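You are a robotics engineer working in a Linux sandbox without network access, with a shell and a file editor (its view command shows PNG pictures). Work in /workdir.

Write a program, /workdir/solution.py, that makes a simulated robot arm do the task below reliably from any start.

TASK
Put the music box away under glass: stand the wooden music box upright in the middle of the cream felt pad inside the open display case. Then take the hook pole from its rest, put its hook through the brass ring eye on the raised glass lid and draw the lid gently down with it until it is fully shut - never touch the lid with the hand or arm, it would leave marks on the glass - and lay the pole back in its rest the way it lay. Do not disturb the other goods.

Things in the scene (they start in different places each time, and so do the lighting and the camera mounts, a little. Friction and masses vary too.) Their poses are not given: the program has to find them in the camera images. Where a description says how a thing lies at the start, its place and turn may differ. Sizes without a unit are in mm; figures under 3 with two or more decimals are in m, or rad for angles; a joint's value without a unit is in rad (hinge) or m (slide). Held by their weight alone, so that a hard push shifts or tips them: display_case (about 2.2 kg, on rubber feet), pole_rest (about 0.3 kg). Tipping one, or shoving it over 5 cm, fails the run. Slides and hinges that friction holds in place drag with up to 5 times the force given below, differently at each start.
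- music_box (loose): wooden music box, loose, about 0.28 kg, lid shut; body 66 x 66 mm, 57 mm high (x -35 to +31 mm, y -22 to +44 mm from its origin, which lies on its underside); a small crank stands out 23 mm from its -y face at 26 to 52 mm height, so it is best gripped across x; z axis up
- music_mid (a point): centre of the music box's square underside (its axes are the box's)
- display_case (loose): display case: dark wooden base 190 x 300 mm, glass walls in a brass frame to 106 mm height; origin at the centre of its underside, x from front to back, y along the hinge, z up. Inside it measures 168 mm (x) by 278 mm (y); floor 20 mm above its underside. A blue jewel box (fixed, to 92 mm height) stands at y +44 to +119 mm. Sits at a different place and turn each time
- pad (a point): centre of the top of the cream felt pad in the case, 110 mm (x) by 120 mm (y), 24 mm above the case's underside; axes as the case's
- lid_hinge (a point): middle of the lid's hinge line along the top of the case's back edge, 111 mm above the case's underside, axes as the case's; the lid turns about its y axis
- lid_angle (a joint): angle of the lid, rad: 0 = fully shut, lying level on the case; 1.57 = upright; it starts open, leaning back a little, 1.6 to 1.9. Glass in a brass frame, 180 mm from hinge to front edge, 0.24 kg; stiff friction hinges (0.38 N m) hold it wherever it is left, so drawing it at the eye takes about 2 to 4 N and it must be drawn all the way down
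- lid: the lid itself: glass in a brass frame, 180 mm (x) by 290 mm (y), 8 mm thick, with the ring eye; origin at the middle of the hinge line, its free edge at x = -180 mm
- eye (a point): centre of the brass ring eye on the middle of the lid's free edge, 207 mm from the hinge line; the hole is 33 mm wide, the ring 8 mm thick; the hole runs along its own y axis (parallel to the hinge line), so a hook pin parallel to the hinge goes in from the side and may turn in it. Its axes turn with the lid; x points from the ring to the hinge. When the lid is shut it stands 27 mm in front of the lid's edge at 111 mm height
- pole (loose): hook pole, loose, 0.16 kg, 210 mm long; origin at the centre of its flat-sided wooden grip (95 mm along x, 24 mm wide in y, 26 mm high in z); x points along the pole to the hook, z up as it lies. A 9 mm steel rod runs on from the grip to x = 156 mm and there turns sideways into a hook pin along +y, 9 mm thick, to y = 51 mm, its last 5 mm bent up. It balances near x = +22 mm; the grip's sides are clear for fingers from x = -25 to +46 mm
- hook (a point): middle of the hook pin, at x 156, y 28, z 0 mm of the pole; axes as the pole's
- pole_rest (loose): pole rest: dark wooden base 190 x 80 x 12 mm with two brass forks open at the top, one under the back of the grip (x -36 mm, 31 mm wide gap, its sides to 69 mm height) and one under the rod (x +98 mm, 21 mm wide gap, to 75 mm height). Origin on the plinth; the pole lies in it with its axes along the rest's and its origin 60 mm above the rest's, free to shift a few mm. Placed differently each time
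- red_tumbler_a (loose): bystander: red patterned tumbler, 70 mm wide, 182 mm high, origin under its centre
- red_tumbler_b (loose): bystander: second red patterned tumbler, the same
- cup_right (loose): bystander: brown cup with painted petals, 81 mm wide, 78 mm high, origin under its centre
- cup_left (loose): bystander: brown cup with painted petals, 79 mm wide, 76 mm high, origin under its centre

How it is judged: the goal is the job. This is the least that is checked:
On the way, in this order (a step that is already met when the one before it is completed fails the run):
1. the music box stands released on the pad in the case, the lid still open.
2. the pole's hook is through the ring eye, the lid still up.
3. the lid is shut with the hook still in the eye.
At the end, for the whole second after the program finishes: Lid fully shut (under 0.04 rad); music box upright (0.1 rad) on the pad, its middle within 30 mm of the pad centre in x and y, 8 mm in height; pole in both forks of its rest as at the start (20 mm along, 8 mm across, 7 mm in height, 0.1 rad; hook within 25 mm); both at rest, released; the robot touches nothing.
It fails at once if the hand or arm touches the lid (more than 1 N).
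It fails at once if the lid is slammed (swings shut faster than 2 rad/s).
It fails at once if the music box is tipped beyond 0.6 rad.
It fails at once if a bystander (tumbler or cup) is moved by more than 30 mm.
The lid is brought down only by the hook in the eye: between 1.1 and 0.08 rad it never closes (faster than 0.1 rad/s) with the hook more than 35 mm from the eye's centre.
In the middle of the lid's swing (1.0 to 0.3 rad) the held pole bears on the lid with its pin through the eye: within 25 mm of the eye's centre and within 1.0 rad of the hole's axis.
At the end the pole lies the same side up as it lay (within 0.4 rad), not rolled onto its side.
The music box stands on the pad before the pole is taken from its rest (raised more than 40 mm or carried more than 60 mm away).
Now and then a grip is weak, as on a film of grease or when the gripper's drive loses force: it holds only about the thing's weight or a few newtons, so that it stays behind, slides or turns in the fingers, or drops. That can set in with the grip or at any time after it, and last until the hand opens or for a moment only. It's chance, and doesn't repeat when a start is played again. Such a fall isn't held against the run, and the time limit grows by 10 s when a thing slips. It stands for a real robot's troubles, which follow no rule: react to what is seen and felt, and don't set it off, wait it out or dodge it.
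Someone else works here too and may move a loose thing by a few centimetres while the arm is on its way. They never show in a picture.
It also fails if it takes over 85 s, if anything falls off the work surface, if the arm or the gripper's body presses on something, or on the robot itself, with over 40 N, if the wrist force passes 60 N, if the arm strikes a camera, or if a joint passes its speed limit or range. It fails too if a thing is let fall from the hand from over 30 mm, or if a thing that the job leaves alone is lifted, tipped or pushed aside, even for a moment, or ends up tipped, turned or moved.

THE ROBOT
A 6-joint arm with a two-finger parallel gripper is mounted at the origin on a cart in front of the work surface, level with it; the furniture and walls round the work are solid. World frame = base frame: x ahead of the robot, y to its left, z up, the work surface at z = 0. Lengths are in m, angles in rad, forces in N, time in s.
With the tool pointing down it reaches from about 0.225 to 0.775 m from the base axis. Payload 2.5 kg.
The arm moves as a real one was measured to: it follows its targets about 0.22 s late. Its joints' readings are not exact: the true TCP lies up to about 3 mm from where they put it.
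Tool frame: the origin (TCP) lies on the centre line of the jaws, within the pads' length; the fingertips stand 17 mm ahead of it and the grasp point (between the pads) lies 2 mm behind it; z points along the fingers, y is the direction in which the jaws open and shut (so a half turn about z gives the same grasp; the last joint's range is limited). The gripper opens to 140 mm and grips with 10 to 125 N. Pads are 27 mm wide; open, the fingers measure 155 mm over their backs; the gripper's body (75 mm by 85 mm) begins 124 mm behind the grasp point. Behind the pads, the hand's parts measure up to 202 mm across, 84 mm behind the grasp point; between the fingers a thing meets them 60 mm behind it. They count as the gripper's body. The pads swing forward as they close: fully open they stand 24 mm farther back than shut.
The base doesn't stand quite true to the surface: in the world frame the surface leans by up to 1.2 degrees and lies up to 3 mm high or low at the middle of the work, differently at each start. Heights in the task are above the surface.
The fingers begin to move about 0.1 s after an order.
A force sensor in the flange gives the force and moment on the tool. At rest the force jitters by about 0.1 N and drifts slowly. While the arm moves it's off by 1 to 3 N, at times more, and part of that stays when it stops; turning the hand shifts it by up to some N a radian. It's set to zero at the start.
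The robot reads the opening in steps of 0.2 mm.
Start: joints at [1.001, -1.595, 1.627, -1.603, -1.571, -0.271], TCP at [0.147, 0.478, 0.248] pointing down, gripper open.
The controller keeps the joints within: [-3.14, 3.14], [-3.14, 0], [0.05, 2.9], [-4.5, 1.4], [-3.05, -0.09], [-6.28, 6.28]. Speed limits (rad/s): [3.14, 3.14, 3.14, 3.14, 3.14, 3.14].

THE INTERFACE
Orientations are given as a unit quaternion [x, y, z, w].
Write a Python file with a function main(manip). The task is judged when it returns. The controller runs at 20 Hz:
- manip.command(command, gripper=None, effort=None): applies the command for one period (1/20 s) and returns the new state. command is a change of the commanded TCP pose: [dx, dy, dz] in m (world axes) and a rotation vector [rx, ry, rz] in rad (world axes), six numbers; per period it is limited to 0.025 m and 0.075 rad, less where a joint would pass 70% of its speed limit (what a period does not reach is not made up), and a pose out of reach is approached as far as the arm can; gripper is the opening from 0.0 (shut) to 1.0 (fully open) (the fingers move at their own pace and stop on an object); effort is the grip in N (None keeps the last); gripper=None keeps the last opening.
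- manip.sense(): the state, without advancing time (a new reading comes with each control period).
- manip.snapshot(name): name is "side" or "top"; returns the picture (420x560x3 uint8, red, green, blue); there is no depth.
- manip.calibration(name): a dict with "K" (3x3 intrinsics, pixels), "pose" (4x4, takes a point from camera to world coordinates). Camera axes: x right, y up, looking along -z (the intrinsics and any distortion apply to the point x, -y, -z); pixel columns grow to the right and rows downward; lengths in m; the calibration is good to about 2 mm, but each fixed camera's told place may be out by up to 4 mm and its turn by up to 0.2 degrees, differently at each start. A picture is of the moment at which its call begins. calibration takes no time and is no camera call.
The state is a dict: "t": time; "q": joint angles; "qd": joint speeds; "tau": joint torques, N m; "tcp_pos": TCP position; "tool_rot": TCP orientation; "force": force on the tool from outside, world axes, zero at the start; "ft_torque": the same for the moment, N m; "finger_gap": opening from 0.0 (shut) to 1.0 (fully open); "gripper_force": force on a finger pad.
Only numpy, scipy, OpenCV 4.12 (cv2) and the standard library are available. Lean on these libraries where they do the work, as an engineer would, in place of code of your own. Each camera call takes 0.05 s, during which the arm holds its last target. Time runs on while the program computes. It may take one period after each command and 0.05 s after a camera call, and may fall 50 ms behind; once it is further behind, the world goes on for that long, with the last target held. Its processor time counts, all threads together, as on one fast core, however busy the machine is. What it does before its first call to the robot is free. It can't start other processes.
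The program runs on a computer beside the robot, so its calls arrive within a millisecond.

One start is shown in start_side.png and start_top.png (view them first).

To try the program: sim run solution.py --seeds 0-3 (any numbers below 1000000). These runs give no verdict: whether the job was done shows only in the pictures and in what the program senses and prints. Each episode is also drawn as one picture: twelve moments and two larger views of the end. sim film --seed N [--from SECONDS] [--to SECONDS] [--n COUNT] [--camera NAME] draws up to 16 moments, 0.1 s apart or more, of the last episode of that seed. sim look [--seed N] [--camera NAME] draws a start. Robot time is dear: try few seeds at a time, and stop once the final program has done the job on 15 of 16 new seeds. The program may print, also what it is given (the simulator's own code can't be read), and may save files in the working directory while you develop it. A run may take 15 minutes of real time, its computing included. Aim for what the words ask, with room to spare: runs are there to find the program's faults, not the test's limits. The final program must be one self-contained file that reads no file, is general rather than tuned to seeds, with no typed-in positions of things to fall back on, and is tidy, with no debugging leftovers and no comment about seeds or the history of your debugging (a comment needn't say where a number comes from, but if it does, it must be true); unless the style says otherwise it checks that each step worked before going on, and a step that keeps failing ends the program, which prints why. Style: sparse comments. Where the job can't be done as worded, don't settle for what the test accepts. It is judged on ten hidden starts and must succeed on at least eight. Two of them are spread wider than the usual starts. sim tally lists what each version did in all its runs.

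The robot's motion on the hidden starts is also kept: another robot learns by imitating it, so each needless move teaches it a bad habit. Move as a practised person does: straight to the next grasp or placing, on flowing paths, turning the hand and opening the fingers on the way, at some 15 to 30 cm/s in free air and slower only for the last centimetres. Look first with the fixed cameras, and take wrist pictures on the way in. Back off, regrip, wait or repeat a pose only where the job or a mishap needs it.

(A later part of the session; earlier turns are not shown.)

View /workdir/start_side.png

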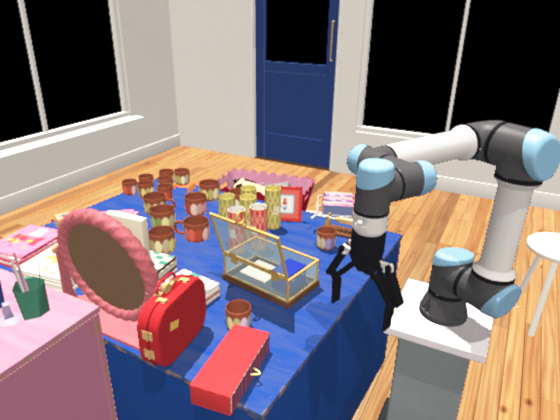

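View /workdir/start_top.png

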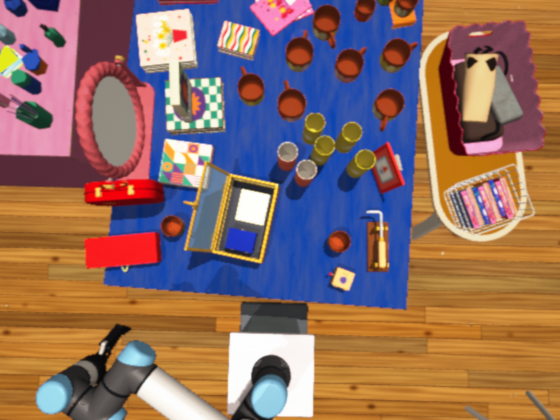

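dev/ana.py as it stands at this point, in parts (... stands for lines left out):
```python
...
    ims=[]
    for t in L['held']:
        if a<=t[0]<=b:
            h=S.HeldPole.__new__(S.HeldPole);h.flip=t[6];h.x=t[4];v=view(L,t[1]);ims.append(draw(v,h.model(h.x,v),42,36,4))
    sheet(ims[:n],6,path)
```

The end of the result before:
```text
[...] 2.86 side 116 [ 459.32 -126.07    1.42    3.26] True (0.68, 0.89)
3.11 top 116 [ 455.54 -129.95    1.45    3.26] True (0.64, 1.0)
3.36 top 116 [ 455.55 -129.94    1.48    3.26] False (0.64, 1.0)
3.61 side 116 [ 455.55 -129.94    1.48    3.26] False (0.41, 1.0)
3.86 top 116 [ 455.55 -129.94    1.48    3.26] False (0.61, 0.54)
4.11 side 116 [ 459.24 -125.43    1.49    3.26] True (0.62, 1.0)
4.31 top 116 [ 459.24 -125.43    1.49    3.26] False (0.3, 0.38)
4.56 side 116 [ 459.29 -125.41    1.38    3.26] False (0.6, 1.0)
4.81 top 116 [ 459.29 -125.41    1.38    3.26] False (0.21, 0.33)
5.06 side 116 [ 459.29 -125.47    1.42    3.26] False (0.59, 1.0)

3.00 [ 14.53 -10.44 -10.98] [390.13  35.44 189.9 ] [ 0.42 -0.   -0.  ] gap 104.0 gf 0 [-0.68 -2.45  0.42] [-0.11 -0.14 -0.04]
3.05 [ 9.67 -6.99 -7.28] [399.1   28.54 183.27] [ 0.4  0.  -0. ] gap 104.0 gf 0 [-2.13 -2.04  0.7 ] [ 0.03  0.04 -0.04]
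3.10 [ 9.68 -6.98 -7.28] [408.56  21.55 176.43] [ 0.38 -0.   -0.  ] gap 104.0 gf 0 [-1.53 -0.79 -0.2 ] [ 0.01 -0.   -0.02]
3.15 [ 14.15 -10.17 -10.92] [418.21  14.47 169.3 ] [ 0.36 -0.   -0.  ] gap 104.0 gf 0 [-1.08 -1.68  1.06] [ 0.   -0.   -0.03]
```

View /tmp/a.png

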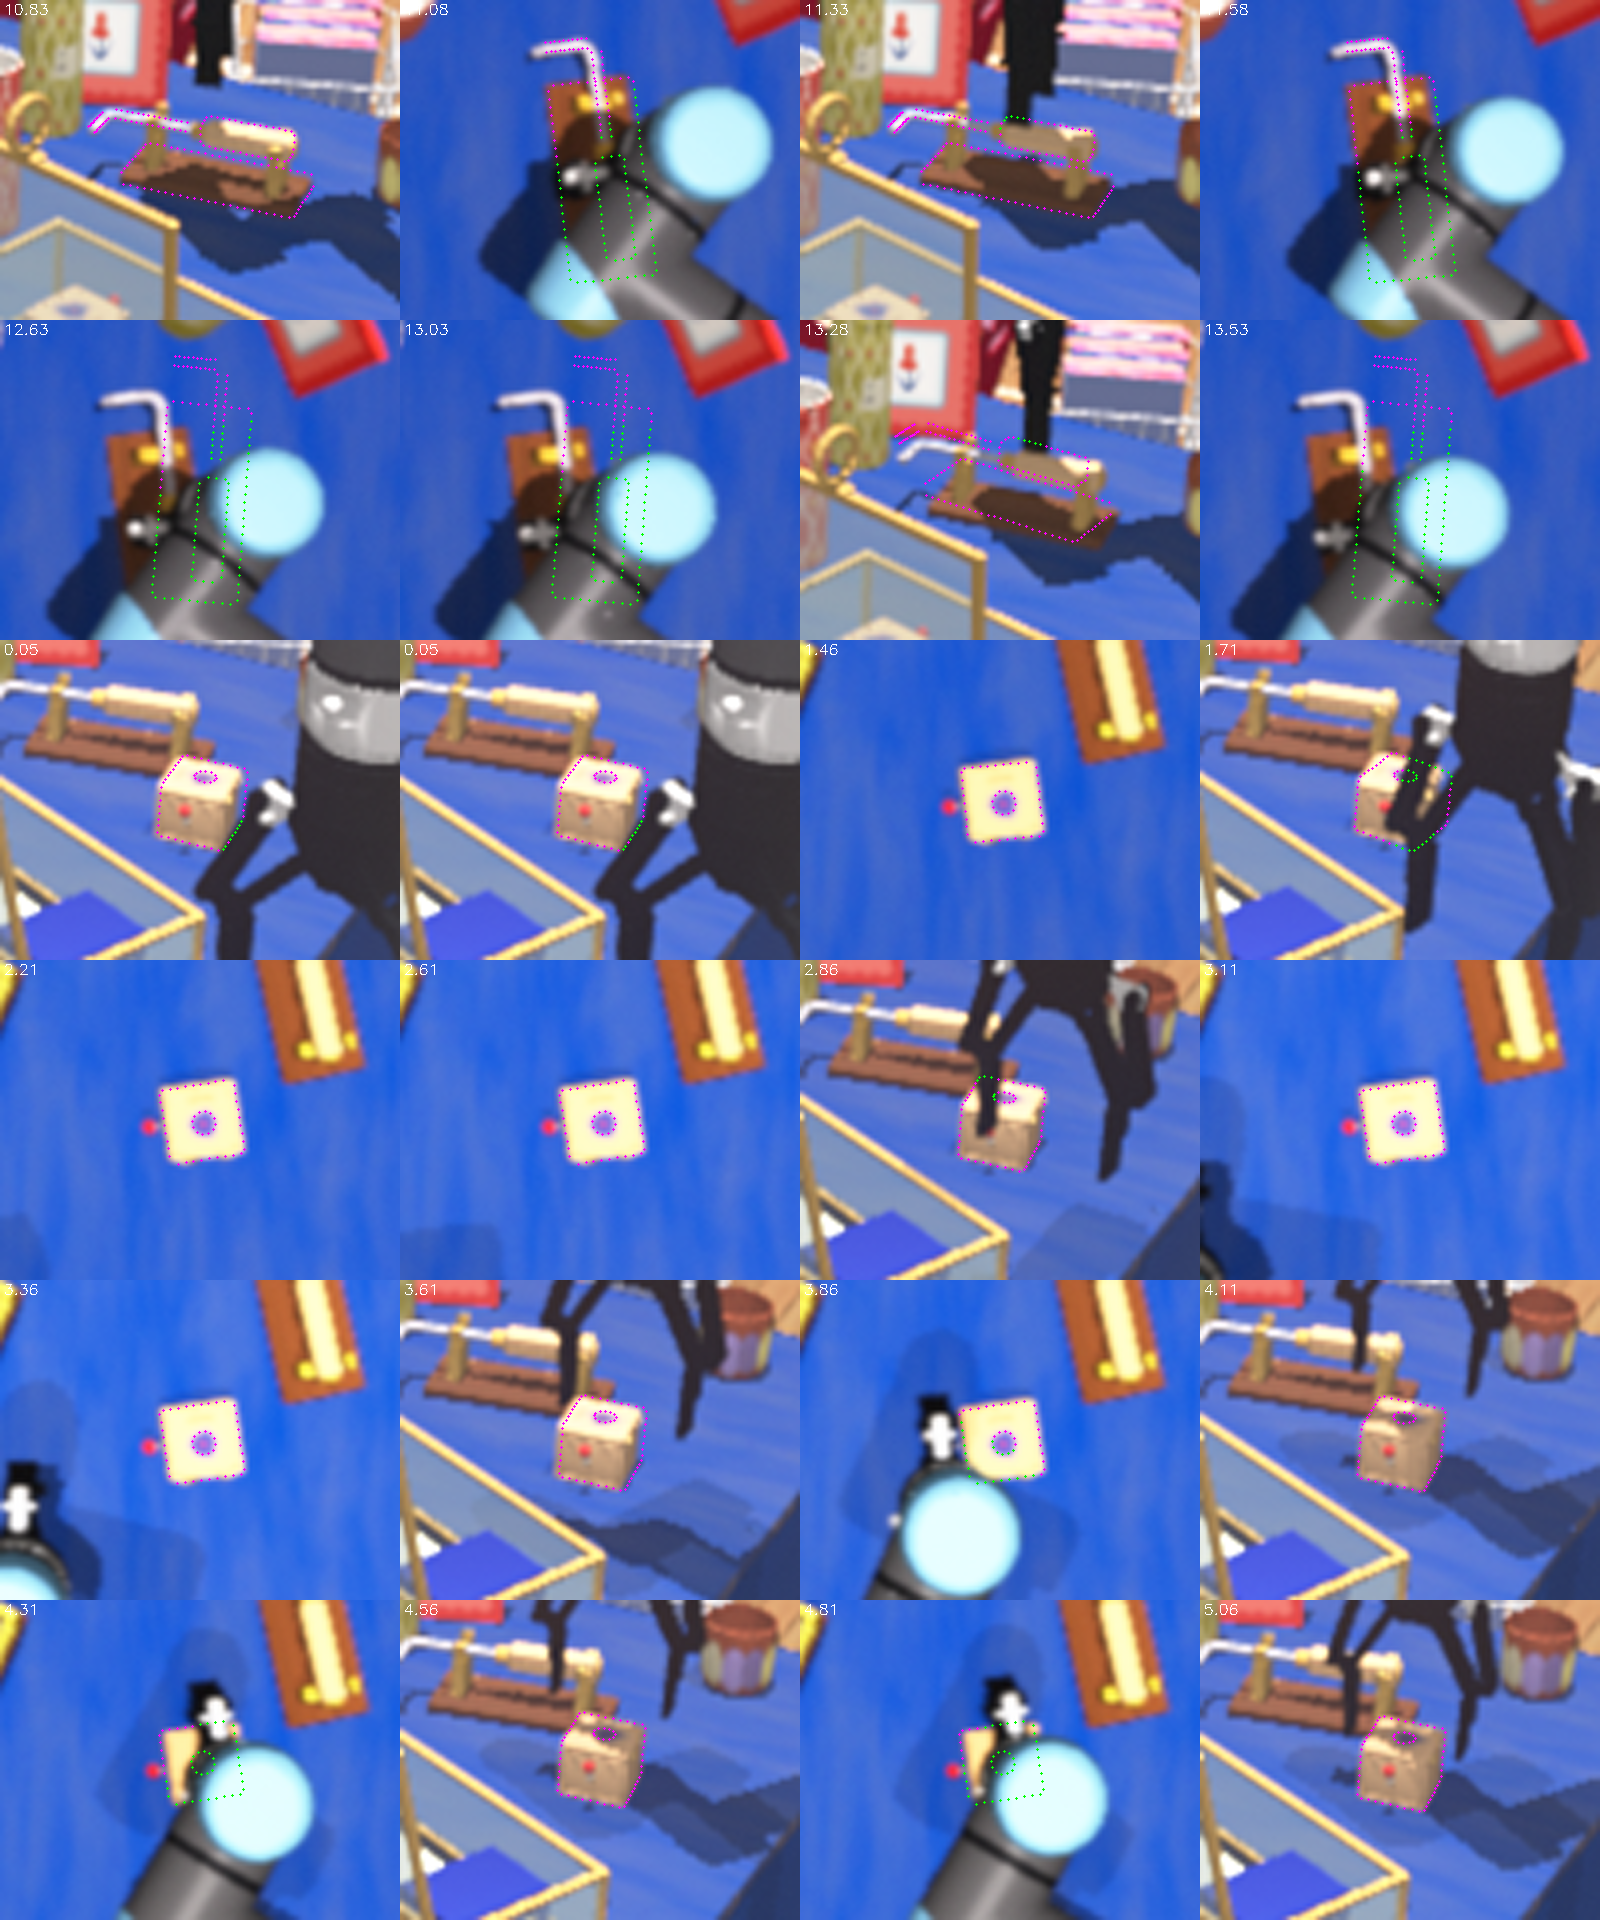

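```bash
cd /workdir/dev; cat > cal.py <<'E'
from ana import *
from off import M
B=[];P=[];R=[]
for d in starts():
    j=S.Job(M(d));vs=j.arm.look_both();lean=S.frame((0,0,0),*j.case.x[3:6])@S.frame(yaw=-j.case.x[3])
    def pose(x): 
        T=lean@S.frame(yaw=x[3]);T[:3,3]=x[:3];return T
    def bm(x,v):
        g=x[4:]*1e3
        sh=S.BOX.copy();n=len(sh)-12
        sh[:n,0]*=1+g[0]/33;sh[:n,1]*=1+g[1]/33;sh[n:,:2]*=1+g[2]/11;sh[n:,0]+=x[7];sh[n:,1]+=x[8];sh[:,2]*=1+g[5]/57
        return S.placed(sh,pose(x))
    for k,o in ((vs[:1],0),(vs,1)):
        f=S.Fit(bm,np.r_[j.box.x,np.zeros(6)],np.diag([.003,.003,.003,.05]+[.004]*6)**2,k);B.append(np.r_[o,f.x[4:]*1e3,f.support])
    def pm(x,v):
        sh=S.POLE.copy();g=sh[:,12]==0;pin=(~g)&(sh[:,0]>.155)
        sh[g,0]=sh[g,0]*(1+x[4]/.0475)+x[5];sh[g,1]*=1+x[6]/.0115;sh[g,2]*=1+x[7]/.012
        r=S.REST.copy();r[:,0]=(r[:,0]-.03)*(1+x[8]/.095)+.03+x[9];r[:,1]=r[:,1]*(1+x[10]/.04)+x[11];r[:,2]+=x[12]
        return S.placed(np.vstack([r,S.placed(sh,S.frame((0,0,.06)))]),pose(x))
    f=S.Fit(pm,np.r_[j.rest.x,np.zeros(9)],np.diag([.003,.003,.003,.05]+[.004]*9)**2,vs);P.append(np.r_[f.x[4:]*1e3,f.support])
B=np.array(B);P=np.array(P)
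for o in(0,1):print(np.mean(B[B[:,0]==o],0),np.std(B[B[:,0]==o],0))
print(P.mean(0),P.std(0))
for k in (21481027,21493741,21498740,21495041,21500514,21501061):
    L=load(k);h=L['held'];print(k,h[3][4]*1e3,h[13][4]*1e3,h[-1][4]*1e3,'min side sup',min(t[7][0] for t in h if t[2]=='side'),'min top',min(t[7][0] for t in h if t[2]=='top' and t[7][1]>.3))
    m=dict(L['marks']);F=np.array([np.r_[s[3]['t'],s[3]['force']] for s in L['steps']]);a=F[(F[:,0]>m['draw_lid'])&(F[:,0]<m['draw_lid']+1.3)]
    print('   pull',a[-4:,1:].mean(0)-a[:4,1:].mean(0),'gap',L['steps'][-60][3]['finger_gap']*140)
E
OMP_NUM_THREADS=1 python3 cal.py
```

```text
[0.   2.1  1.53 0.28 2.24 0.13 0.13 0.77] [0.   0.79 0.51 0.29 0.57 0.35 0.12 0.02]
[ 1.    1.75  1.25  0.1   2.45  0.29 -0.53  0.67] [0.   0.69 0.41 0.34 0.68 0.43 0.64 0.05]
[-0.64 -1.01 -1.37 -0.61 -0.85 -0.3  -1.19  0.94 -1.33  0.68] [0.63 0.74 0.6  0.67 0.37 2.31 0.24 0.45 0.66 0.04]
21481027 [  0.33  -1.12   0.52 -22.47  -3.43 -11.53] [  0.01  -0.99   1.3  -21.41  -3.29 -18.38] [ -1.55  -1.36  -3.18 -20.87  -1.39 -16.87] min side sup 0.41 min top 0.46
   pull [2.2  4.77 0.72] gap 20.304999999999996
21493741 [ -0.76   2.2   -0.11 -22.71  -4.07   2.  ] [ -1.44   2.68   0.61 -20.51  -4.57   6.69] [ -3.5    1.63   0.19 -19.9   -4.24   2.54] min side sup 0.36 min top 0.31
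   pull [0.57 6.05 2.16] gap 18.91
21498740 [  0.34   1.75   0.24 -25.09  -4.8  -19.69] [  4.08   0.91   1.27 -27.36  -3.37 -13.29] [  3.57   2.55  -2.47 -28.42  -1.88 -17.34] min side sup 0.25 min top 0.44
   pull [1.84 4.87 2.24] gap 19.84
21495041 [ -0.35   0.42   0.23 -24.17  -3.86  -3.1 ] [ -0.89   0.3    0.98 -22.8   -3.09  -4.77] [ -2.35  -0.02  -3.25 -23.11  -0.62  -6.2 ] min side sup 0.41 min top 0.37
   pull [2.23 4.86 1.62] gap 19.994999999999997
21500514 [  0.23  -0.09   0.12 -22.93  -4.73 -10.18] [ -0.75  -0.11   0.54 -21.36  -5.11 -15.21] [ -1.89   0.15  -0.86 -21.81  -4.56 -15.12] min side sup 0.32 min top 0.44
   pull [1.53 5.76 3.52] gap 19.064999999999994
21501061 [  0.57  -2.79  -0.07 -24.55  -3.26  -4.74] [  0.85  -2.52   1.4  -23.4   -3.99  -1.62] [ -0.37  -3.39   0.61 -22.9   -4.07  -1.28] min side sup 0.36 min top 0.44
   pull [1.03 4.36 0.46] gap 19.529999999999998
```

```bash
cd /workdir; python3 - <<'E'
s=open('solution.py').read()
head=s[:s.index('def best(fits):')]
scan=s[s.index('def scan('):s.index('class Thing:')]
clut=s[s.index('def clutter('):s.index('class Arm:')]
head=head.replace('''FAST, NEAR, SLOW, CREEP, TURN = 0.28, 0.14, 0.06, 0.02, 1.0
STROKE, BOX_WIDTH, GRIP_WIDTH = 0.14, 0.066, 0.024
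''','''FAST, NEAR, SLOW, CREEP, TURN = 0.28, 0.15, 0.06, 0.015, 1.0
STROKE, BOX_WIDTH, GRIP_WIDTH = 0.14, 0.066, 0.024
BOX_EFFORT, POLE_EFFORT = 35, 120
''')
head=head.replace('''EYE_RADIUS, EYE_PLAY, HOOK_X = 0.207, 0.012, 0.156
''','''EYE_RADIUS, HOOK_X, SEAT_HEIGHT = 0.207, 0.156, 0.06
EYE_PLAY = 0.012 / EYE_RADIUS  # the angle by which the drawing pin runs ahead of the eye
''')
head=head.replace('''def coords(poses):''','''def half_turn(T, towards):
    """The half turn, if any, that brings T's heading closest to that of towards."""
    return frame(yaw=np.pi * round(wrap(heading(T) - heading(towards)) / np.pi))


def coords(poses):''')
head=head.replace('''BOX_SPHERES = np.array([(x, y, z, .018) for x in (-.02, .02) for y in (-.02, .02) for z in (.016, .041)]
                       + [(0, -.044, .039, .014)])''','''# The box's frame here has its origin in the middle of the underside and x towards the crank.
BOX_SPHERES = np.array([(x, y, z, .018) for x in (-.02, .02) for y in (-.02, .02) for z in (.016, .041)]
                       + [(.044, 0, .039, .014)])''')
head=head.replace("block((-33, -33, 0), (33, 33, 57), WARM, 7)","block((-34, -34, 0), (34, 34, 59), WARM, 7)")
head=head.replace("block((-47.5, -11.5, -12), (47.5, 11.5, 12), LIGHT, 7)","block((-48, -10.5, -11.5), (46, 10.5, 11.5), LIGHT, 7)")
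head=head.replace('''REST = block((-65, -40, 0), (125, 40, 12), WARM, 8)
LOADED_REST = np.vstack([REST, placed(POLE, frame(.06 * EZ))])
''','''REST = block((-64, -38, -1), (124, 40, 11), WARM, 8)


def loaded_rest(seat):
    return np.vstack([REST, placed(POLE, seat)])
''')
head=head.replace("from scipy.ndimage","from numpy.linalg import inv, norm\nfrom scipy.ndimage")
mid='''def best(fits):
    return max(fits, key=lambda f: f.support * (f.seen > .25))


def ranked(model, guesses, views):
    """The guesses, those whose outlines lie best on the pictures' edges first."""
    guesses, scores = np.array(guesses, float), []
    for batch in np.array_split(guesses, len(guesses) // 100 + 1):
        hits, tried = np.zeros(len(batch)), np.full(len(batch), 8.0)
        for view in views:
            shapes = np.array([model(x, view)[::2] for x in batch])
            rows, _, offset, strength, _ = view.edges(np.vstack(shapes), 2.5)
            hits += np.bincount(rows // shapes.shape[1], strength / (1 + (offset / 2.5) ** 2), len(batch))
            tried += np.bincount(rows // shapes.shape[1], minlength=len(batch))
        scores.extend(hits / tried)
    return guesses[np.argsort(scores)[::-1]]


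'''+scan+'''class Thing:
    """Something that stands on the leaning table; x starts with its position and yaw."""
    STILL = np.array([.002, .002, .0005, .03])
    LOOSE = np.array([.01, .01, .0005, .1])

    def __init__(self, shape, x, lean):
        self.shape, self.x, self.lean, self.levelled = shape, np.array(x, float), lean, False

    def pose_at(self, x):
        return frame(x[:3]) @ self.lean @ frame(yaw=x[3])

    @property
    def pose(self):
        return self.pose_at(self.x)

    def model(self, x, view):
        return placed(self.shape, self.pose_at(x))

    def fit(self, views, sigma, x=None, reaches=(3, 2, 1.5)):
        return Fit(self.model, self.x if x is None else x, np.diag(sigma) ** 2, views, reaches=reaches)

    def track(self, view):
        """Follow it in one picture: its place from above, its height from the side. True if it was moved."""
        levelling = view.name == "side" and not self.levelled
        sigma = np.array([.001, .001, .004, .01]) if levelling else self.STILL
        stay = self.fit([view], sigma, reaches=(3.5 if levelling else 2.5, 1.5))
        peak = scan(self.shape, view, self.x[:3], .06, self.x[3] + np.linspace(-.3, .3, 7), .005, 1)[0]
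        if norm(peak[:2] - self.x[:2]) > .007 or abs(peak[3] - self.x[3]) > .15:
            moved = self.fit([view], self.LOOSE, np.r_[peak, self.x[4:]], (3, 1.5))
            far = norm(moved.x[:2] - self.x[:2]) > .011 or view.name == "top"
            if far and moved.seen > .55 and moved.support > max(.45, stay.support * (stay.seen > .3) + .12):
                self.x = moved.x
                return True
        if stay.seen > .7 and stay.support > .4:
            if view.name == "top":
                self.x = np.r_[stay.x[:2], self.x[2], stay.x[3:]]
            elif levelling:
                self.x[2], self.levelled = stay.x[2], True
        return False


class Case(Thing):
    """x: position, yaw, the table's two leans, and the lid's angle."""
    STILL = np.array([.0007, .0007, .0001, .004, .0002, .0002, .005])
    LOOSE = np.array([.01, .01, .0001, .1, .0002, .0002, .02])

    def __init__(self, views):
        """Find the case, and with it the shifts that make the two cameras agree."""
        peak = scan(RIM, views[0], np.r_[WORK_CENTRE, 0], WORK_HALF - .1, np.arange(0, np.pi, .06), .006, 1)[0]
        sigma = np.array([.02, .02, .004, .05, .012, .012, .1, .003, .003, .003, .003])
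        guesses = [np.r_[peak + (0, 0, 0, flip), 0, 0, angle, 0, 0, 0, 0]
                   for flip in (0, np.pi) for angle in (1.66, 1.82)]
        rough = best(self.fit(views[:1], sigma, x, (5, 2)) for x in guesses)
        mean = rough.x * [1, 1, 0, 1, 0, 0, 1, 0, 0, 0, 0]
        fit = Fit(self.model, mean, np.diag(sigma) ** 2, views, rough.x, (5, 3, 2, 1.5))
        if fit.support < .3:
            raise Failure("the display case is not to be seen")
        super().__init__(RIM, fit.x[:7], frame((0, 0, 0), *fit.x[3:6]) @ frame(yaw=-fit.x[3]))
        self.levelled = True
        self.shifts = {view.name: shift @ view.axes for view, shift in zip(views, fit.x[7:].reshape(2, 2))}

    @property
    def angle(self):
        return self.x[6]

    def pose_at(self, x):
        return frame(x[:3], *x[3:6])

    def model(self, x, view):
        T = self.pose_at(x)
        shape = np.vstack([placed(CASE, T), placed(LID, T @ frame(HINGE, pitch=x[6]))])
        if len(x) > 7:
            shape[:, :3] -= (x[7:9] if view.name == "top" else x[9:11]) @ view.axes
        return shape

    def track(self, view):
        return view.name == "top" and super().track(view)

    def read_lid(self, views, low=0.0, high=2.0):
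        """Measure the lid's angle; False if the views do not show it."""
        hinge = self.pose @ frame(HINGE)

        def model(x, view):
            return placed(LID, hinge @ frame(pitch=x[0]))

        guesses = ranked(model, np.arange(low, high, .05)[:, None], views)[:2]
        fit = best(Fit(model, x, np.array([[.05 ** 2]]), views, reaches=(3, 1.5)) for x in guesses)
        if fit.seen < .5 or fit.support < .35:
            return False
        self.x[6] = fit.x[0]
        return True

    def local(self, point):
        return apply(inv(self.pose), point)

    def contains(self, point):
        return np.all(np.abs(self.local(point)[:2]) < (.09, .145))

    def solids(self):
        lid = self.pose @ frame(HINGE, pitch=self.angle)
        body = [((-.095, -.15, 0), (-.084, .15, .106)), ((.084, -.15, 0), (.095, .15, .115)),
                ((-.095, -.15, 0), (.095, -.139, .106)), ((-.095, .139, 0), (.095, .15, .106)),
                ((-.095, -.15, 0), (.095, .15, .022)), ((-.055, .044, 0), (.055, .119, .092))]
        return [(self.pose, *part) for part in body] + [(lid, (-.18, -.145, -.004), (0, .145, .004)),
                                                        (lid, (-.232, -.004, -.025), (-.18, .004, .025))]


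class Held:
    """A thing in the hand. x: the cameras' offset from the arm's readings (3), its x, z and pitch in the jaws."""
    DRIFT = np.array([.0007, .0007, .0007, .001, .0005, .006])
    ADRIFT = np.array([.001, .001, .001, .01, .008, .08])

    def __init__(self, shape, spheres, hand, pose):
        self.shape, self.spheres, self.flip = shape, spheres, half_turn(pose, hand)
        local = inv(hand @ self.flip) @ pose
        pitch = np.arctan2(local[0, 2], local[0, 0])
        slide = apply(frame(pitch=-pitch), local[:3, 3])
        self.x = np.array([0, 0, 0, slide[0], slide[2], pitch])
        self.first = self.settled = self.x
        spread = .004 * np.vstack([np.eye(3), -pose[:3, 0], -pose[:3, 2], 0 * EZ])
        self.cov = spread @ spread.T + np.diag([0, 0, 0, .003, .002, .015]) ** 2

    def in_hand(self, x=None):
        x = self.x if x is None else x
        return self.flip @ frame(pitch=x[5]) @ frame((x[3], 0, x[4]))

    def pose(self, hand, x=None):
        x = self.x if x is None else x
        return frame(x[:3]) @ hand @ self.in_hand(x)

    def hand_for(self, pose):
        return frame(-self.x[:3]) @ pose @ inv(self.in_hand())

    def load(self):
        return carried(self.in_hand(), self.spheres)

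    def shifted(self, since):
        return norm(self.load() - carried(self.in_hand(since), self.spheres), axis=1).max()

    def model(self, x, view):
        return placed(self.shape, self.pose(view.hand, x))

    def around(self, slides, drops, turns):
        return [self.x + (0, 0, 0, *d) for d in itertools.product(slides, drops, turns)]

    def track(self, view):
        """Follow it in one picture. True if it has slipped in the fingers."""
        self.cov = self.cov + np.diag(self.DRIFT) ** 2
        fit = Fit(self.model, self.x, self.cov, [view], reaches=(3, 1.5))
        if fit.seen < .4:
            return False
        guesses = self.around((-.012, 0, .012, .024), (0, -.012), np.linspace(-.3, .3, 7))
        rival = ranked(self.model, guesses, [view])[0]
        if self.shifted(rival) > .005:
            rival = Fit(self.model, rival, np.diag(self.ADRIFT) ** 2, [view], reaches=(3, 1.5))
            if rival.seen > .4 and rival.support > max(.35, fit.support + .1) and self.shifted(rival.x) > .008:
                return True
        if fit.support > .28:
            self.x, self.cov = fit.x, fit.cov
        return fit.support < .15 or self.shifted(self.settled) > .012

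    def search(self, views):
        """Find it again after it may have slid or turned in the fingers."""
        guesses = self.around(np.arange(-.036, .05, .012), (0, -.012, -.024), np.arange(-.9, 1.3, .1))
        starts = [self.x, *ranked(self.model, guesses, views)[:3]]
        fit = best(Fit(self.model, x, np.diag(self.ADRIFT) ** 2, views) for x in starts)
        if fit.support > .28:
            self.x, self.cov = fit.x, fit.cov
        self.settled = self.x


'''+clut
tail='''class Arm:
    def __init__(self, manip):
        self.manip, self.state = manip, manip.sense()
        self.target, self.opening, self.effort = self.hand, self.gap, BOX_EFFORT
        self.shifts = dict.fromkeys(CAMERAS, np.zeros(3))
        self.forces = [self.state["force"]] * 8
        self.width, self.was_weak = None, False

    @property
    def hand(self):
        T = frame(self.state["tcp_pos"])
        T[:3, :3] = Rotation.from_quat(self.state["tool_rot"]).as_matrix() * [1, -1, -1]
        return T

    @property
    def gap(self):
        return self.state["finger_gap"] * STROKE

    @property
    def weak(self):
        return self.width is not None and self.state["gripper_force"] < .4 * self.effort

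    @property
    def empty(self):
        return self.width is not None and self.gap < self.width - .01

    @property
    def jolt(self):
        """The force less its recent level, which takes out the sensor's drift."""
        return self.forces[-1] - np.mean(self.forces[-8:-4], 0)

    def look(self, name):
        self.state = self.manip.sense()
        robot = np.vstack([arm_spheres(self.state["q"]), carried(self.hand, hand_spheres(self.gap))])
        view = View(name, self.manip.snapshot(name), self.manip.calibration(name), self.hand, robot)
        view.eye += self.shifts[name]
        return view

    def look_both(self):
        return [self.look(name) for name in CAMERAS]

    def step(self, goal):
        """One period towards goal, inside the controller's limits so that the target stays known."""
        move = difference(goal, self.target)
        f = links(self.state["q"])[:6]
        jacobian = np.c_[np.cross(f[:, :3, 2], self.state["tcp_pos"] - f[:, :3, 3]), f[:, :3, 2]].T
        move /= max(1, norm(move[:3]) / .0245, norm(move[3:]) / .074,
                    np.abs(np.linalg.solve(jacobian, move)).max() / .09)
        self.target = nudged(self.target, move)
        self.state = self.manip.command(move, self.opening / STROKE, self.effort)
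        self.forces = self.forces[-7:] + [self.state["force"]]

    def halt(self, goal):
        for _ in range(3):
            self.step(goal)

    def fingers(self, opening):
        """Move the fingers and wait until they stand."""
        self.opening, self.width = opening, None
        for i in range(20):
            before = self.gap
            self.step(self.target)
            if i >= 3 and abs(self.gap - before) < .003:
                return

    def grip(self, width, effort):
        """Close the fingers; False, and open again, unless they stop on something of that width."""
        opening, self.effort, self.was_weak = self.opening, effort, False
        self.fingers(0)
        if -.009 < self.gap - width < .004:
            self.width = width
        else:
            self.fingers(opening)
        return self.width is not None

    def felt(self, touch):
        newly_weak, self.was_weak = self.weak and not self.was_weak, self.weak
        if self.empty:
            return "lost"
        if touch and self.jolt @ touch[1] > touch[2]:
            return "touch"
        if norm(self.jolt) > 18:
            return "bump"
        return "weak grip" if newly_weak else None

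    def follow(self, plan, watch=None, every=4, blind=0, touch=None):
        """Run along plan(), a list of (pose, speed) that may shift as pictures come in.

        watch(view) is called every few periods, except on the last `blind` legs, and may give a reason
        to stop. touch is (number of last legs, direction, force). Returns the reason, None at the end.
        """
        start = self.target

        def waypoints():
            return coords([start] + [pose for pose, _ in plan()])

        points = wanted = waypoints()
        weights, knots = blend(points, np.array([speed for _, speed in plan()]))
        weights = weights + LEAD / DT * np.gradient(weights, axis=0)
        ticks, cameras = np.arange(len(weights)), itertools.cycle(CAMERAS)
        tick, looked = 0, 2
        while tick <= ticks[-1]:
            tick += 1
            due = watch and looked + every <= tick < knots[max(len(knots) - 1 - blind, 0)]
            points = points + np.clip((wanted - points) * .4, -.005, .005)
            x = np.array([np.interp(tick + (.5 if due else 0), ticks, w) for w in weights.T]) @ points
            self.step(frame(x[:3], *x[3:]))
            reason = self.felt(touch if touch and tick >= knots[max(len(knots) - 1 - touch[0], 0)] else None)
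            if due and not reason:
                reason = watch(self.look(next(cameras)))
                wanted, tick = waypoints(), tick + 1
                looked = tick
                if reason == "moved" and len(knots) > 5 and tick < knots[3] + 4:
                    reason = None
            if reason in ("touch", "bump"):
                self.halt(nudged(self.hand, np.r_[.0005 * unit(self.jolt), 0, 0, 0]))
            elif reason:
                self.halt(nudged(self.hand, .3 * difference(self.target, self.hand)))
            if reason:
                return reason
        return None


# ---------------------------------------------------------------- the job

class Job:
    def __init__(self, manip):
        self.arm = Arm(manip)
        views = self.arm.look_both()
        self.case = Case(views)
        self.arm.shifts = self.case.shifts
        for view in views:
            view.eye += self.arm.shifts[view.name]
        self.held, self.seat, self.end_pitch = None, frame(SEAT_HEIGHT * EZ), .45
        self.box = self.find_box(views, WORK_CENTRE, WORK_HALF)
        self.rest = next(self.find(loaded_rest(self.seat), views, WORK_CENTRE, WORK_HALF, 2 * np.pi), None)
        if self.box is None or self.rest is None:
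            raise Failure("the music box or the pole is not to be seen")
        footprints = [(self.case.pose, (-.095, -.15, 0), (.095, .15, .1)),
                      (self.rest.pose, (-.065, -.04, 0), (.165, .055, .1)), self.box_solid()]
        self.clutter = clutter(views, footprints)

    # ------------------------------------------------------------ finding

    def find(self, shape, views, centre, half, turn):
        """Yields what looks like the shape, the likeliest first."""
        probe, fits = Thing(shape, np.zeros(4), self.case.lean), []
        for x in scan(shape, views[0], np.r_[centre, 0], half, np.arange(0, turn, .11), .006, 4):
            x[2] += (PAD[2] if self.case.contains(x[:3]) else 0) - self.case.local(x[:3])[2]
            fits.append(probe.fit(views[:1], probe.LOOSE, x))
        for fit in sorted(fits, key=lambda f: -f.support):
            if fit.support > .4 and fit.seen > .8:
                thing = Thing(shape, fit.x, self.case.lean)
                thing.track(views[1])
                yield thing

    def find_box(self, views, centre, half):
        """The box, known by the dark spot on its lid and turned by its red crank knob; None if not seen upright."""
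        def colours(T, points):
            return views[0].sample(views[0].project(apply(T, points))[None], views[0].image)[0].T.astype(float)

        circle = np.array([(np.cos(a), np.sin(a), 0) for a in np.arange(12) * np.pi / 6])
        knob = np.array([(x, y, .039) for x in (.046, .05, .054) for y in (-.008, 0, .008)])
        for box in self.find(BOX, views, centre, half, np.pi / 2):
            spot, lid = (colours(box.pose, r * circle + .057 * EZ) for r in (.007, .023))
            if np.median(spot[1]) < .8 * np.median(lid[1]) and np.median(lid[0] - lid[2]) > 10:
                sides = [colours(box.pose @ frame(yaw=k * np.pi / 2), knob) for k in range(4)]
                box.x[3] += np.argmax([((r - g) / (r + g + 40)).max() for r, g, _ in sides]) * np.pi / 2
                return box
        return None

    def refind_box(self):
        centre = self.box.x[:2]
        box = self.find_box(self.arm.look_both(), centre, .16)
        if box is None:
            self.stand_back()
            box = self.find_box(self.arm.look_both(), WORK_CENTRE, WORK_HALF)
        if box is None:
            raise Failure("the music box is not to be seen standing upright")
        self.box = box

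    def pole_fit(self, views, guesses):
        def model(x, view):
            return placed(POLE, frame(x[:3], *x[3:]))

        cov = np.diag([.008, .008, .008, .06, .08, .15]) ** 2
        return best(Fit(model, x, cov, views) for x in ranked(model, guesses, views)[:4])

    def refind_pole(self):
        """Look for the released pole in its rest, and failing that everywhere."""
        views = self.arm.look_both()
        self.rest.track(views[1])
        seats = [self.rest.pose @ frame((along, 0, SEAT_HEIGHT)) for along in np.arange(-.04, .021, .01)]
        fit = self.pole_fit(views, coords(seats))
        if fit.support < .4:
            self.stand_back()
            views, guesses = self.arm.look_both(), []
            for peak in scan(POLE, views[0], np.r_[WORK_CENTRE, .06], WORK_HALF, np.arange(0, 2 * np.pi, .1), .006, 5):
                middle = apply(frame(peak[:3], peak[3]), .054 * EX)
                for z, pitch, roll in itertools.product(np.arange(.012, .15, .014), np.linspace(-.5, .5, 7), (0, np.pi)):
                    at = middle + (views[0].eye - middle) * (z - middle[2]) / (views[0].eye[2] - middle[2])
                    guesses.append(np.r_[apply(frame(at, peak[3], pitch), -.054 * EX), peak[3], pitch, roll])
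            fit = self.pole_fit(views, guesses)
        if fit.support < .4 or abs(wrap(fit.x[5])) > .6:
            raise Failure("the pole is not to be seen lying right side up")
        self.seat = inv(self.rest.pose) @ frame(fit.x[:3], *fit.x[3:])
        self.rest.shape = loaded_rest(self.seat) if self.pole_in_forks() else REST

    def pole_in_forks(self):
        off = coords([self.seat])[0] - (0, 0, SEAT_HEIGHT, 0, 0, 0)
        return np.all(np.abs(off) < (.05, .007, .006, .08, .07, .35))

    def box_on_pad(self, x):
        return np.abs(self.case.local(x[:3]) - PAD)[:2].max() < .02

    # ------------------------------------------------------------ paths

    def box_solid(self):
        return self.box.pose, (-.033, -.033, 0), (.056, .033, .057)

    def clearance(self, poses, spheres, extra=()):
        solids = self.case.solids() + [(self.case.pose, (-2, -2, -1), (2, 2, 0)), *extra]
        solids += [(self.rest.pose, (-.065, -.04, 0), (.125, .04, .012)),
                   (self.rest.pose, (-.042, -.026, 0), (-.03, .026, .069)),
                   (self.rest.pose, (.092, -.021, 0), (.104, .021, .075))]
        balls = np.array([carried(T, spheres) for T in poses])
        points = balls[..., :3].reshape(-1, 3)
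        gaps = np.minimum(distance(points, solids), self.clutter.query(points, distance_upper_bound=.11)[0] - .005)
        return (gaps.reshape(balls.shape[:2]) - spheres[:, 3]).min(1)

    def pole_solids(self):
        pole = self.rest.pose @ self.seat
        return [(pole, (-.048, -.012, -.013), (.16, .012, .013)), (pole, (.15, 0, -.005), (.161, .056, .009))]

    def route(self, leaving, arriving):
        """A plan that joins the legs leaving to the legs arriving() by the shortest clear arc."""
        start, goal = self.arm.target, arriving()[-1][0]
        off = difference(start, goal)
        if norm(off[:2]) < .008 and norm(off[3:]) < .15:
            skip = sum(pose[2, 3] > start[2, 3] - .002 for pose, _ in arriving()[:-1])
            return lambda: arriving()[skip:]
        spheres = hand_spheres(max(self.arm.opening, self.arm.width or 0))
        if self.held:
            spheres = np.vstack([spheres, self.held.load()])
        extra = [] if self.held and self.held.shape is POLE else self.pole_solids()
        ends = [leaving[-1][0] if leaving else start, arriving()[0][0]]
        a, b = coords(ends)
        free = self.clearance(ends, spheres, extra) - .003
        side = np.cross(unit(b[:3] - a[:3]), EZ)
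        options = []
        for rise, swerve in itertools.product((0, .03, .06, .1, .14, .2), (0, -.06, .06)):
            vias = [a + (b - a) * share + np.r_[swerve * side, 0, 0, 0] for share in (.25, .75)]
            for via in vias:
                via[2] = max(via[2], min(a[2], b[2]) + rise)
            options.append((norm(np.diff([a] + vias + [b], axis=0)[:, :3], axis=1).sum(), vias))
        chosen, least, tried = None, np.inf, None
        for length, vias in sorted(options, key=lambda o: o[0]):
            if length > least:
                break
            if tried is not None and np.allclose(vias, tried):
                continue
            tried, legs = vias, leaving + [(frame(v[:3], *v[3:]), FAST) for v in vias]
            whole = legs + arriving()
            points = coords([start] + [pose for pose, _ in whole])
            weights, knots = blend(points, np.array([speed for _, speed in whole]))
            path = weights[int(knots[len(leaving)]):int(knots[len(legs) + 1]) + 1:2] @ points
            need = np.min([c + .15 * norm(path[:, :3] - e[:3], axis=1) for c, e in zip(free, (a, b))], 0)
            short = np.minimum(need, .035) - self.clearance([frame(x[:3], *x[3:]) for x in path], spheres, extra)
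            cost = length + 10 * max(short.max(), 0) + 10 * max(.25 - norm(path[:, :2], axis=1).min(), 0)
            if cost < least:
                chosen, least = legs, cost
        return lambda: chosen + arriving()

    def way_out(self):
        """Straight up until the fingers and their load are clear of what they are among."""
        hand = self.arm.target
        rise = (.15 if self.case.contains(hand[:3, 3]) else .1) - self.case.local(hand[:3, 3])[2]
        return [(raised(hand, rise), NEAR + .05)] if rise > .005 else []

    def stand_back(self):
        """Up and towards the base, out of the top camera's way."""
        hand = self.arm.target
        back = frame(np.r_[unit(hand[:2, 3]) * .28, .22], heading(hand))
        self.arm.follow(self.route(self.way_out(), lambda: [(back, FAST)]))

    # ------------------------------------------------------------ picking and placing

    def pick(self, pose, grasps, height, watch, width, effort):
        """Grip the thing at pose() with the first clear one of grasps, (opening, hand in its frame)."""
        arm, local = self.arm, None

        def choose():
            nonlocal local
            rated = []
            for opening, grasp in grasps:
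                poses = [pose() @ frame(h * EZ) @ grasp for h in (0, .02, .04, .08)]
                room = min(self.clearance(poses, hand_spheres(opening)).min(),
                           self.clearance(poses[:1], hand_spheres(width))[0] + .004)
                rated.append((room - .0002 * len(rated), opening, grasp))
                if room > .01:
                    break
            room, arm.opening, grasp = max(rated, key=lambda r: r[0])
            if room < -.008:
                raise Failure("there is no room for the fingers")
            local = grasp @ half_turn(pose() @ grasp, arm.target)

        def arriving():
            return [(pose() @ frame(h * EZ) @ local, v) for h, v in ((height, FAST), (.025, NEAR), (0, .1))]

        def follow_up(view):
            reason = watch(view)
            if reason == "moved":
                choose()
            return reason

        for _ in range(4):
            opening = arm.opening
            choose()
            plan = self.route(self.way_out(), arriving)
            if self.case.contains(arm.target[:3, 3]):
                arm.opening = min(arm.opening, opening)
            reason = arm.follow(plan, follow_up, 5, 1, (2, EZ, 7))
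            if reason != "moved":
                break
        if reason is None and not arm.grip(width, effort):
            return "nothing of the right width between the fingers"
        return reason

    def set_down(self, spot, height, support, leaving):
        """Carry the held thing to spot() and lower it until it is felt to stand; None if it does."""
        arm, held = self.arm, self.held

        def arriving():
            legs = ((height, FAST), (.025, NEAR), (.006, SLOW), (-.01, CREEP))
            return [(raised(held.hand_for(spot()), h), v) for h, v in legs]

        def watch(view):
            return "slip" if held.track(view) else support.track(view) and "moved" or None

        reason = arm.follow(self.route(leaving, arriving), watch, 5, 1, (2, EZ, 3.5))
        if reason == "touch" and held.pose(arm.hand)[2, 3] - spot()[2, 3] > .007:
            return "caught on something"
        return None if reason == "touch" else reason

    def release(self, opening):
        pose = self.held.pose(self.arm.hand)
        self.arm.fingers(opening)
        self.held = None
        return pose

    def still_held(self):
        if not self.arm.empty:
            self.held.search(self.arm.look_both())
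            self.arm.step(self.arm.target)
        return not self.arm.empty

    # ------------------------------------------------------------ the music box

    def pick_box(self):
        grasps = [(gap, frame((0, side * (gap - .082) / 2, height)))
                  for height in (.038, .05, .06) for gap in (.104, .094, .086) for side in (0, -1, 1)]
        trouble = self.pick(lambda: self.box.pose, grasps, .085, lambda view: self.box.track(view) and "moved" or None,
                            BOX_WIDTH, BOX_EFFORT)
        if not trouble:
            self.held = Held(BOX, BOX_SPHERES, self.arm.hand, self.box.pose)
        return trouble

    def place_box(self):
        """Stand the held box on the pad, or back where it stood if the grip fails as it is lifted."""
        arm, held, box = self.arm, self.held, self.box
        turn = half_turn(self.case.pose, box.pose)

        def on_pad():
            lean = held.x[5] - np.clip(held.x[5], -.1, .1)  # the hand stays upright beside the lid
            return self.case.pose @ frame(PAD + .033 * abs(np.sin(lean)) * EZ) @ turn @ frame(pitch=lean)

        spot, leaving = on_pad, [(raised(arm.target, .045), NEAR)]
        for _ in range(5):
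            trouble = self.set_down(spot, .115, self.case, leaving)
            if trouble is None:
                break
            print("carrying the music box:", trouble)
            if trouble != "moved" and not self.still_held():
                break
            if norm(held.pose(arm.hand)[:2, 3] - box.x[:2]) < .008 and not self.box_on_pad(box.x):
                spot = lambda: box.pose
            leaving = self.way_out()
            if trouble in ("bump", "caught on something"):
                arm.follow(lambda lift=raised(arm.target, .03): [(lift, NEAR)])
        else:
            raise Failure("the music box could not be set down")
        lost = arm.empty
        pose = self.release(BOX_WIDTH + .016)
        if spot is on_pad or lost:
            box.x = np.r_[pose[:2, 3], apply(self.case.pose, PAD)[2], heading(pose)]
        return "it left the fingers" if lost else None if spot is on_pad else "taking a new grip"

    def stow_box(self):
        for _ in range(5):
            trouble = self.pick_box() or self.place_box()
            if not trouble:
                return
            print("music box:", trouble)
            if trouble != "taking a new grip":
                self.refind_box()
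                if self.box_on_pad(self.box.x):
                    return
        raise Failure("the music box could not be put on the pad")

    # ------------------------------------------------------------ the pole

    def pick_pole(self, check_box=False):
        seen_on_pad = not check_box

        def watch(view):
            nonlocal seen_on_pad
            if not seen_on_pad and view.name == "top":
                fit = self.box.fit([view], np.array([.006, .006, .001, .08]))
                seen_on_pad = fit.seen > .8 and fit.support > .35 and self.box_on_pad(fit.x)
                if fit.seen > .95 and not seen_on_pad:
                    return "box astray"
            return self.rest.track(view) and "moved" or None

        for _ in range(4):
            pitch = coords([self.rest.pose @ self.seat])[0, 4]
            grasps = [(gap, frame((x, 0, z), pitch=-upright * pitch)) for upright in (0, 1) for z in (.003, .012, .02)
                      for gap in (.07, .046) for x in (.026, .034, .012)]
            trouble = self.pick(lambda: self.rest.pose @ self.seat, grasps, .07, watch, GRIP_WIDTH, POLE_EFFORT)
            if not trouble:
                self.held = Held(POLE, POLE_SPHERES, self.arm.hand, self.rest.pose @ self.seat)
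                self.rest.shape = REST
                return
            print("pole:", trouble)
            if trouble == "box astray":
                self.refind_box()
                seen_on_pad = self.box_on_pad(self.box.x)
                if not seen_on_pad:
                    self.stow_box()
            else:
                self.refind_pole()
        raise Failure("the pole could not be gripped")

    def hook_pose(self, angle, pitch, ring=RING_IN, radius=EYE_RADIUS):
        """The hand's pose that has the pin where the eye is at this lid angle."""
        pin = self.case.pose @ frame(HINGE, pitch=angle) @ frame(-radius * EX, pitch=pitch - angle)
        return self.held.hand_for(pin @ frame((-HOOK_X, -ring, 0)))

    def pole_pitch(self, angle):
        """Pointing up at first, which shows the hook to the top camera; down at last, over the other goods."""
        return np.interp(angle, (0, 1.6), (self.end_pitch, -.33))

    def pin(self, hand):
        """The pin's angle about the hinge, its distance from the eye's axis, the ring's place on it, its pitch."""
        pole = inv(self.case.pose @ frame(HINGE)) @ self.held.pose(hand)
        x, y, z = apply(pole, HOOK_X * EX)
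        off = np.hypot(x + EYE_RADIUS * np.cos(self.case.angle), z - EYE_RADIUS * np.sin(self.case.angle))
        return np.arctan2(z, -x), off, -y, np.arctan2(pole[0, 2], pole[0, 0])

    def hooked(self):
        _, off, ring, _ = self.pin(self.arm.hand)
        return off < .019 and 0 < ring < .044

    def leave(self):
        """Legs that take the held pole out of the eye, or up out of its forks."""
        _, off, ring, pitch = self.pin(self.arm.hand)
        if self.hooked():
            return [(raised(self.hook_pose(self.case.angle, pitch, place), -.002), speed)
                    for place, speed in ((RING_IN, .05), (RING_OUT - .005, .1))]
        if off < .05 and -.02 < ring < RING_OUT - .01:
            return [(frame((ring - RING_OUT) * self.case.pose[:3, 1]) @ self.arm.target, .08)]
        rise = SEAT_HEIGHT + .04 - self.case.local(self.held.pose(self.arm.hand)[:3, 3])[2]
        return [(raised(self.arm.target, max(rise, .02)), .1)]

    def hook_in(self):
        case, held = self.case, self.held
        spheres = np.vstack([hand_spheres(GRIP_WIDTH), held.load()[:5]])

        def room(pitch):
            poses = [self.hook_pose(a, pitch - .5 * a, ring) for a in (0, .2) for ring in (RING_IN, RING_OUT)]
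            return min(self.clearance(poses, spheres).min(), .025)

        def arriving():
            clear, through = (raised(self.hook_pose(case.angle, self.pole_pitch(case.angle), ring), -.002)
                              for ring in (RING_OUT, RING_IN))
            return [(frame(.015 * EZ - .06 * case.pose[:3, 0]) @ clear, FAST), (clear, .1), (through, SLOW)]

        def watch(view):
            return "slip" if held.track(view) else case.track(view) and "moved" or None

        self.end_pitch = max((.45, .65, .85), key=room)
        return self.arm.follow(self.route(self.leave(), arriving), watch, touch=(1, -case.pose[:3, 1], 4))

    def draw_lid(self):
        arm, case, held = self.arm, self.case, self.held
        first, last = min(self.pin(arm.hand)[0], case.angle), .03 - EYE_PLAY
        angles = np.linspace(first, last, max(int((first - last) / .12), 0) + 2)[1:] if first > last else []
        speeds = np.minimum(.05 + .15 * (first - np.array(angles)), .07 + .4 * (np.array(angles) - last)).clip(0, .14)
        legs = [*zip(angles, speeds), (last - .08, CREEP)]

        def plan():
            return [(self.hook_pose(a, self.pole_pitch(a + EYE_PLAY), radius=EYE_RADIUS - .002), v) for a, v in legs]

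        def watch(view):
            if held.track(view):
                return "slip"
            expected = min(self.pin(view.hand)[0] + EYE_PLAY, case.angle)
            if case.read_lid([view], expected - .05, expected + .3) and case.angle > expected + .1:
                return "the lid does not follow"
            return None

        trouble = arm.follow(plan, watch, 3, 1, (1, EZ, 5))
        if trouble not in (None, "touch"):
            return trouble
        if not case.read_lid(arm.look_both()):
            raise Failure("the lid is not to be seen")
        return None if case.angle < .028 else "the lid is not shut yet"

    def lay_pole(self):
        """Lay the held pole in its forks and let go. False if it fell on the way."""
        arm, held = self.arm, self.held

        def spot():
            fingers = -held.x[3]
            along = 0 if fingers > -.013 else -.059 - fingers  # keeps fingers that slid back clear of the rear fork
            return self.rest.pose @ frame((along, 0, SEAT_HEIGHT))

        for _ in range(6):
            trouble = self.set_down(spot, .06, self.rest, self.leave())
            if trouble is None:
                break
            print("laying the pole down:", trouble)
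            if trouble in ("bump", "caught on something"):
                arm.follow(lambda lift=raised(arm.target, .025): [(lift, SLOW)])
            if trouble != "moved" and not self.still_held():
                break
        else:
            raise Failure("the pole could not be laid in its rest")
        laid = not arm.empty
        self.seat = inv(self.rest.pose) @ spot()
        self.release(.05)
        return laid

    def shut_lid(self):
        slips = 0
        for _ in range(8):
            if not self.held:
                self.pick_pole()
                slips = 0
            trouble = (None if self.hooked() else self.hook_in()) or self.draw_lid()
            if not trouble:
                return
            print("shutting the lid:", trouble)
            if trouble == "moved":
                continue
            slips += trouble in ("slip", "weak grip")
            holding = self.still_held()
            self.case.read_lid(self.arm.look_both())
            if self.case.angle < .028 and holding:
                return
            if not holding:
                self.release(.05)
                self.refind_pole()
            elif self.arm.weak or slips > 1 or self.held.shifted(self.held.first) > .03 or self.held.x[4] < -.012:
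                if not self.lay_pole():
                    self.refind_pole()
        raise Failure("the lid could not be shut")

    def return_pole(self):
        for _ in range(4):
            if not self.held:
                self.pick_pole()
            if self.lay_pole():
                self.arm.follow(lambda up=raised(self.arm.target, .07): [(up, NEAR)])
            self.refind_pole()
            if self.pole_in_forks() and abs(self.seat[0, 3]) < .012:
                return
            print("the pole does not lie as it lay")
        raise Failure("the pole could not be put back")

    def run(self):
        self.stow_box()
        self.pick_pole(check_box=True)
        self.shut_lid()
        self.return_pole()


def main(manip):
    try:
        Job(manip).run()
        print("done: box on the pad, lid shut, pole in its rest")
    except Failure as reason:
        print("stopped:", reason)
'''
head=head.replace('''def links(q):''','''def nudged(T, move):
    out = frame(T[:3, 3] + move[:3])
    out[:3, :3] = Rotation.from_rotvec(move[3:]).as_matrix() @ T[:3, :3]
    return out


def links(q):''')
s=(head+mid+tail).replace('np.linalg.norm','norm')
open('solution.py','w').write(s)
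m=open('dev/mk.py').read().replace('HeldPole','Held').replace("_L.get('last'),v.eye));return r\n    Held.track","_L.get('last'),len(self.shape)));return r\n    Held.track")
m=m.replace("('pick','place','hook','draw','lay','stand','unhook') and k!='hook_pose'","('pick','place','hook','draw','lay','stand','refind') and k not in('hook_pose','pick')")
m=m.replace("_L['case']=j.case.x","_L['case']=j.case.x;_print('lid',j.case.x[6].round(3),'seat',coords([j.seat])[0],'box',j.case.local(j.box.x[:3])-PAD,'endpitch',j.end_pitch)")
open('dev/mk.py','w').write(m)
a=open('dev/ana.py').read().replace("h=S.HeldPole.__new__(S.HeldPole);","h=S.Held.__new__(S.Held);h.shape=S.POLE if t[8]==len(S.POLE) else S.BOX;")
open('dev/ana.py','w').write(a)
E
cat > dev/t5.py <<'E'
from ana import *
from off import M
import time
for i,d in enumerate(starts()):
    t=time.time();j=S.Job(M(d));t=time.time()-t
    print(i,round(t,2),j.box.x*[1e3,1e3,1e3,1],j.box.levelled,j.rest.x*[1e3,1e3,1e3,1],j.rest.levelled)
# false slips on recorded carries
for k in (21481027,21493741,21498740,21495041,21500514,21501061):
    L=load(k);h=S.Held.__new__(S.Held);h.shape=S.POLE;h.spheres=S.POLE_SPHERES;t=L['held'][0];h.flip=t[6];h.x=h.settled=t[3]
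    h.cov=np.diag([.003,.003,.003,.003,.002,.015])**2;o=[];T=time.process_time()
    for t in L['held']:
        if h.track(view(L,t[1])): o.append((round(t[0],2),t[2]))
    print(k,o,h.x*1e3,(time.process_time()-T)/len(L['held']))
E
cd dev; OMP_NUM_THREADS=1 python3 t5.py
```

```text
0 0.58 [478.21 -20.42   2.64   1.53] True [ 502.55 -195.92    4.91    6.31] True
1 0.57 [ 373.74 -179.42   -3.83    0.08] False [ 558.12 -321.45   -7.75    6.31] True
2 0.56 [ 541.67 -161.42    0.29    5.14] True [ 539.95 -277.85    1.87    0.12] True
3 0.56 [480.87 -24.3   -5.72   0.19] True [ 565.81 -313.25   -8.51    6.17] True
4 0.55 [ 406.35 -163.04   -0.07    5.59] False [ 551.23 -233.66   -2.05    6.06] True
5 0.54 [ 456.13 -129.89   -0.33    1.66] True [ 557.4  -239.78   -0.09    0.19] True
6 0.54 [ 420.55 -103.81    4.05    0.18] False [ 524.32 -197.65    1.97    0.1 ] True
7 0.56 [ 473.41 -179.36   -3.57    4.46] True [ 510.15 -403.18   -4.06    0.15] True
8 0.55 [ 542.4  -179.29    3.91    3.47] True [ 538.03 -309.36    5.56    6.09] True
9 0.55 [456.81  -6.26  -5.     2.68] True [ 598.51 -277.47   -5.51    6.05] True
10 0.55 [ 395.13 -169.03    1.12    1.73] False [ 490.34 -315.09   -2.29    6.25] True
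11 0.55 [ 358.93 -239.48    2.18    0.88] False [ 524.57 -227.53    2.59    0.23] False
12 0.56 [471.41 -52.5   -0.65   2.94] True [ 535.65 -329.02    5.31    0.19] True
13 0.56 [437.56 -28.83   1.23   5.18] True [ 568.05 -349.8    -1.      0.21] True
14 0.56 [505.05   3.39  -0.07  -0.04] True [ 499.67 -357.3     3.37    6.27] True
15 0.57 [ 399.21 -183.61   -2.9     2.39] False [ 510.5  -292.81   -5.71   -0.02] True
16 0.58 [487.04 -43.68   3.11   0.62] True [ 507.07 -326.16    7.21    6.06] True
17 0.57 [581.97 -76.21   2.8    3.2 ] True [ 503.44 -273.51    2.12    0.12] True
18 0.56 [ 536.1  -105.23   -2.12    1.09] True [ 530.95 -257.4    -0.35    6.27] True
19 0.57 [451.35 -41.77  -3.28   4.44] True [ 573.21 -278.32   -1.98    6.19] True
20 0.57 [ 376.72 -199.62    3.75    5.73] False [ 451.36 -346.26    6.29    0.1 ] False
21 0.6 [474.72 -77.1    3.07   4.68] True [ 525.02 -201.31    3.99    0.23] True
22 0.59 [450.61  -2.86  -1.98   3.89] True [ 534.54 -329.19    0.83    6.25] True
23 0.61 [ 528.7  -104.49   -0.82    0.87] True [ 590.35 -260.3     2.55    0.1 ] True
21481027 [] [ -1.37  -1.38  -2.28 -21.05  -2.67 -20.02] 0.01373135349999997
21493741 [] [ -3.69   1.67  -0.14 -19.58  -3.75   3.19] 0.0137350635
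21498740 [(15.15, 'top'), (15.65, 'top'), (15.95, 'top'), (16.2, 'side')] [  3.37   2.49  -1.96 -28.39  -2.45 -19.2 ] 0.013755606256410239
21495041 [] [ -2.12   0.07  -2.05 -23.31  -1.78  -5.32] 0.013540274891891885
21500514 [] [ -1.21   0.1   -0.9  -20.92  -3.93  -6.46] 0.01221297327499995
21501061 [] [ -0.37  -3.34   0.16 -22.88  -3.64  -1.78] 0.013237220891891803
```

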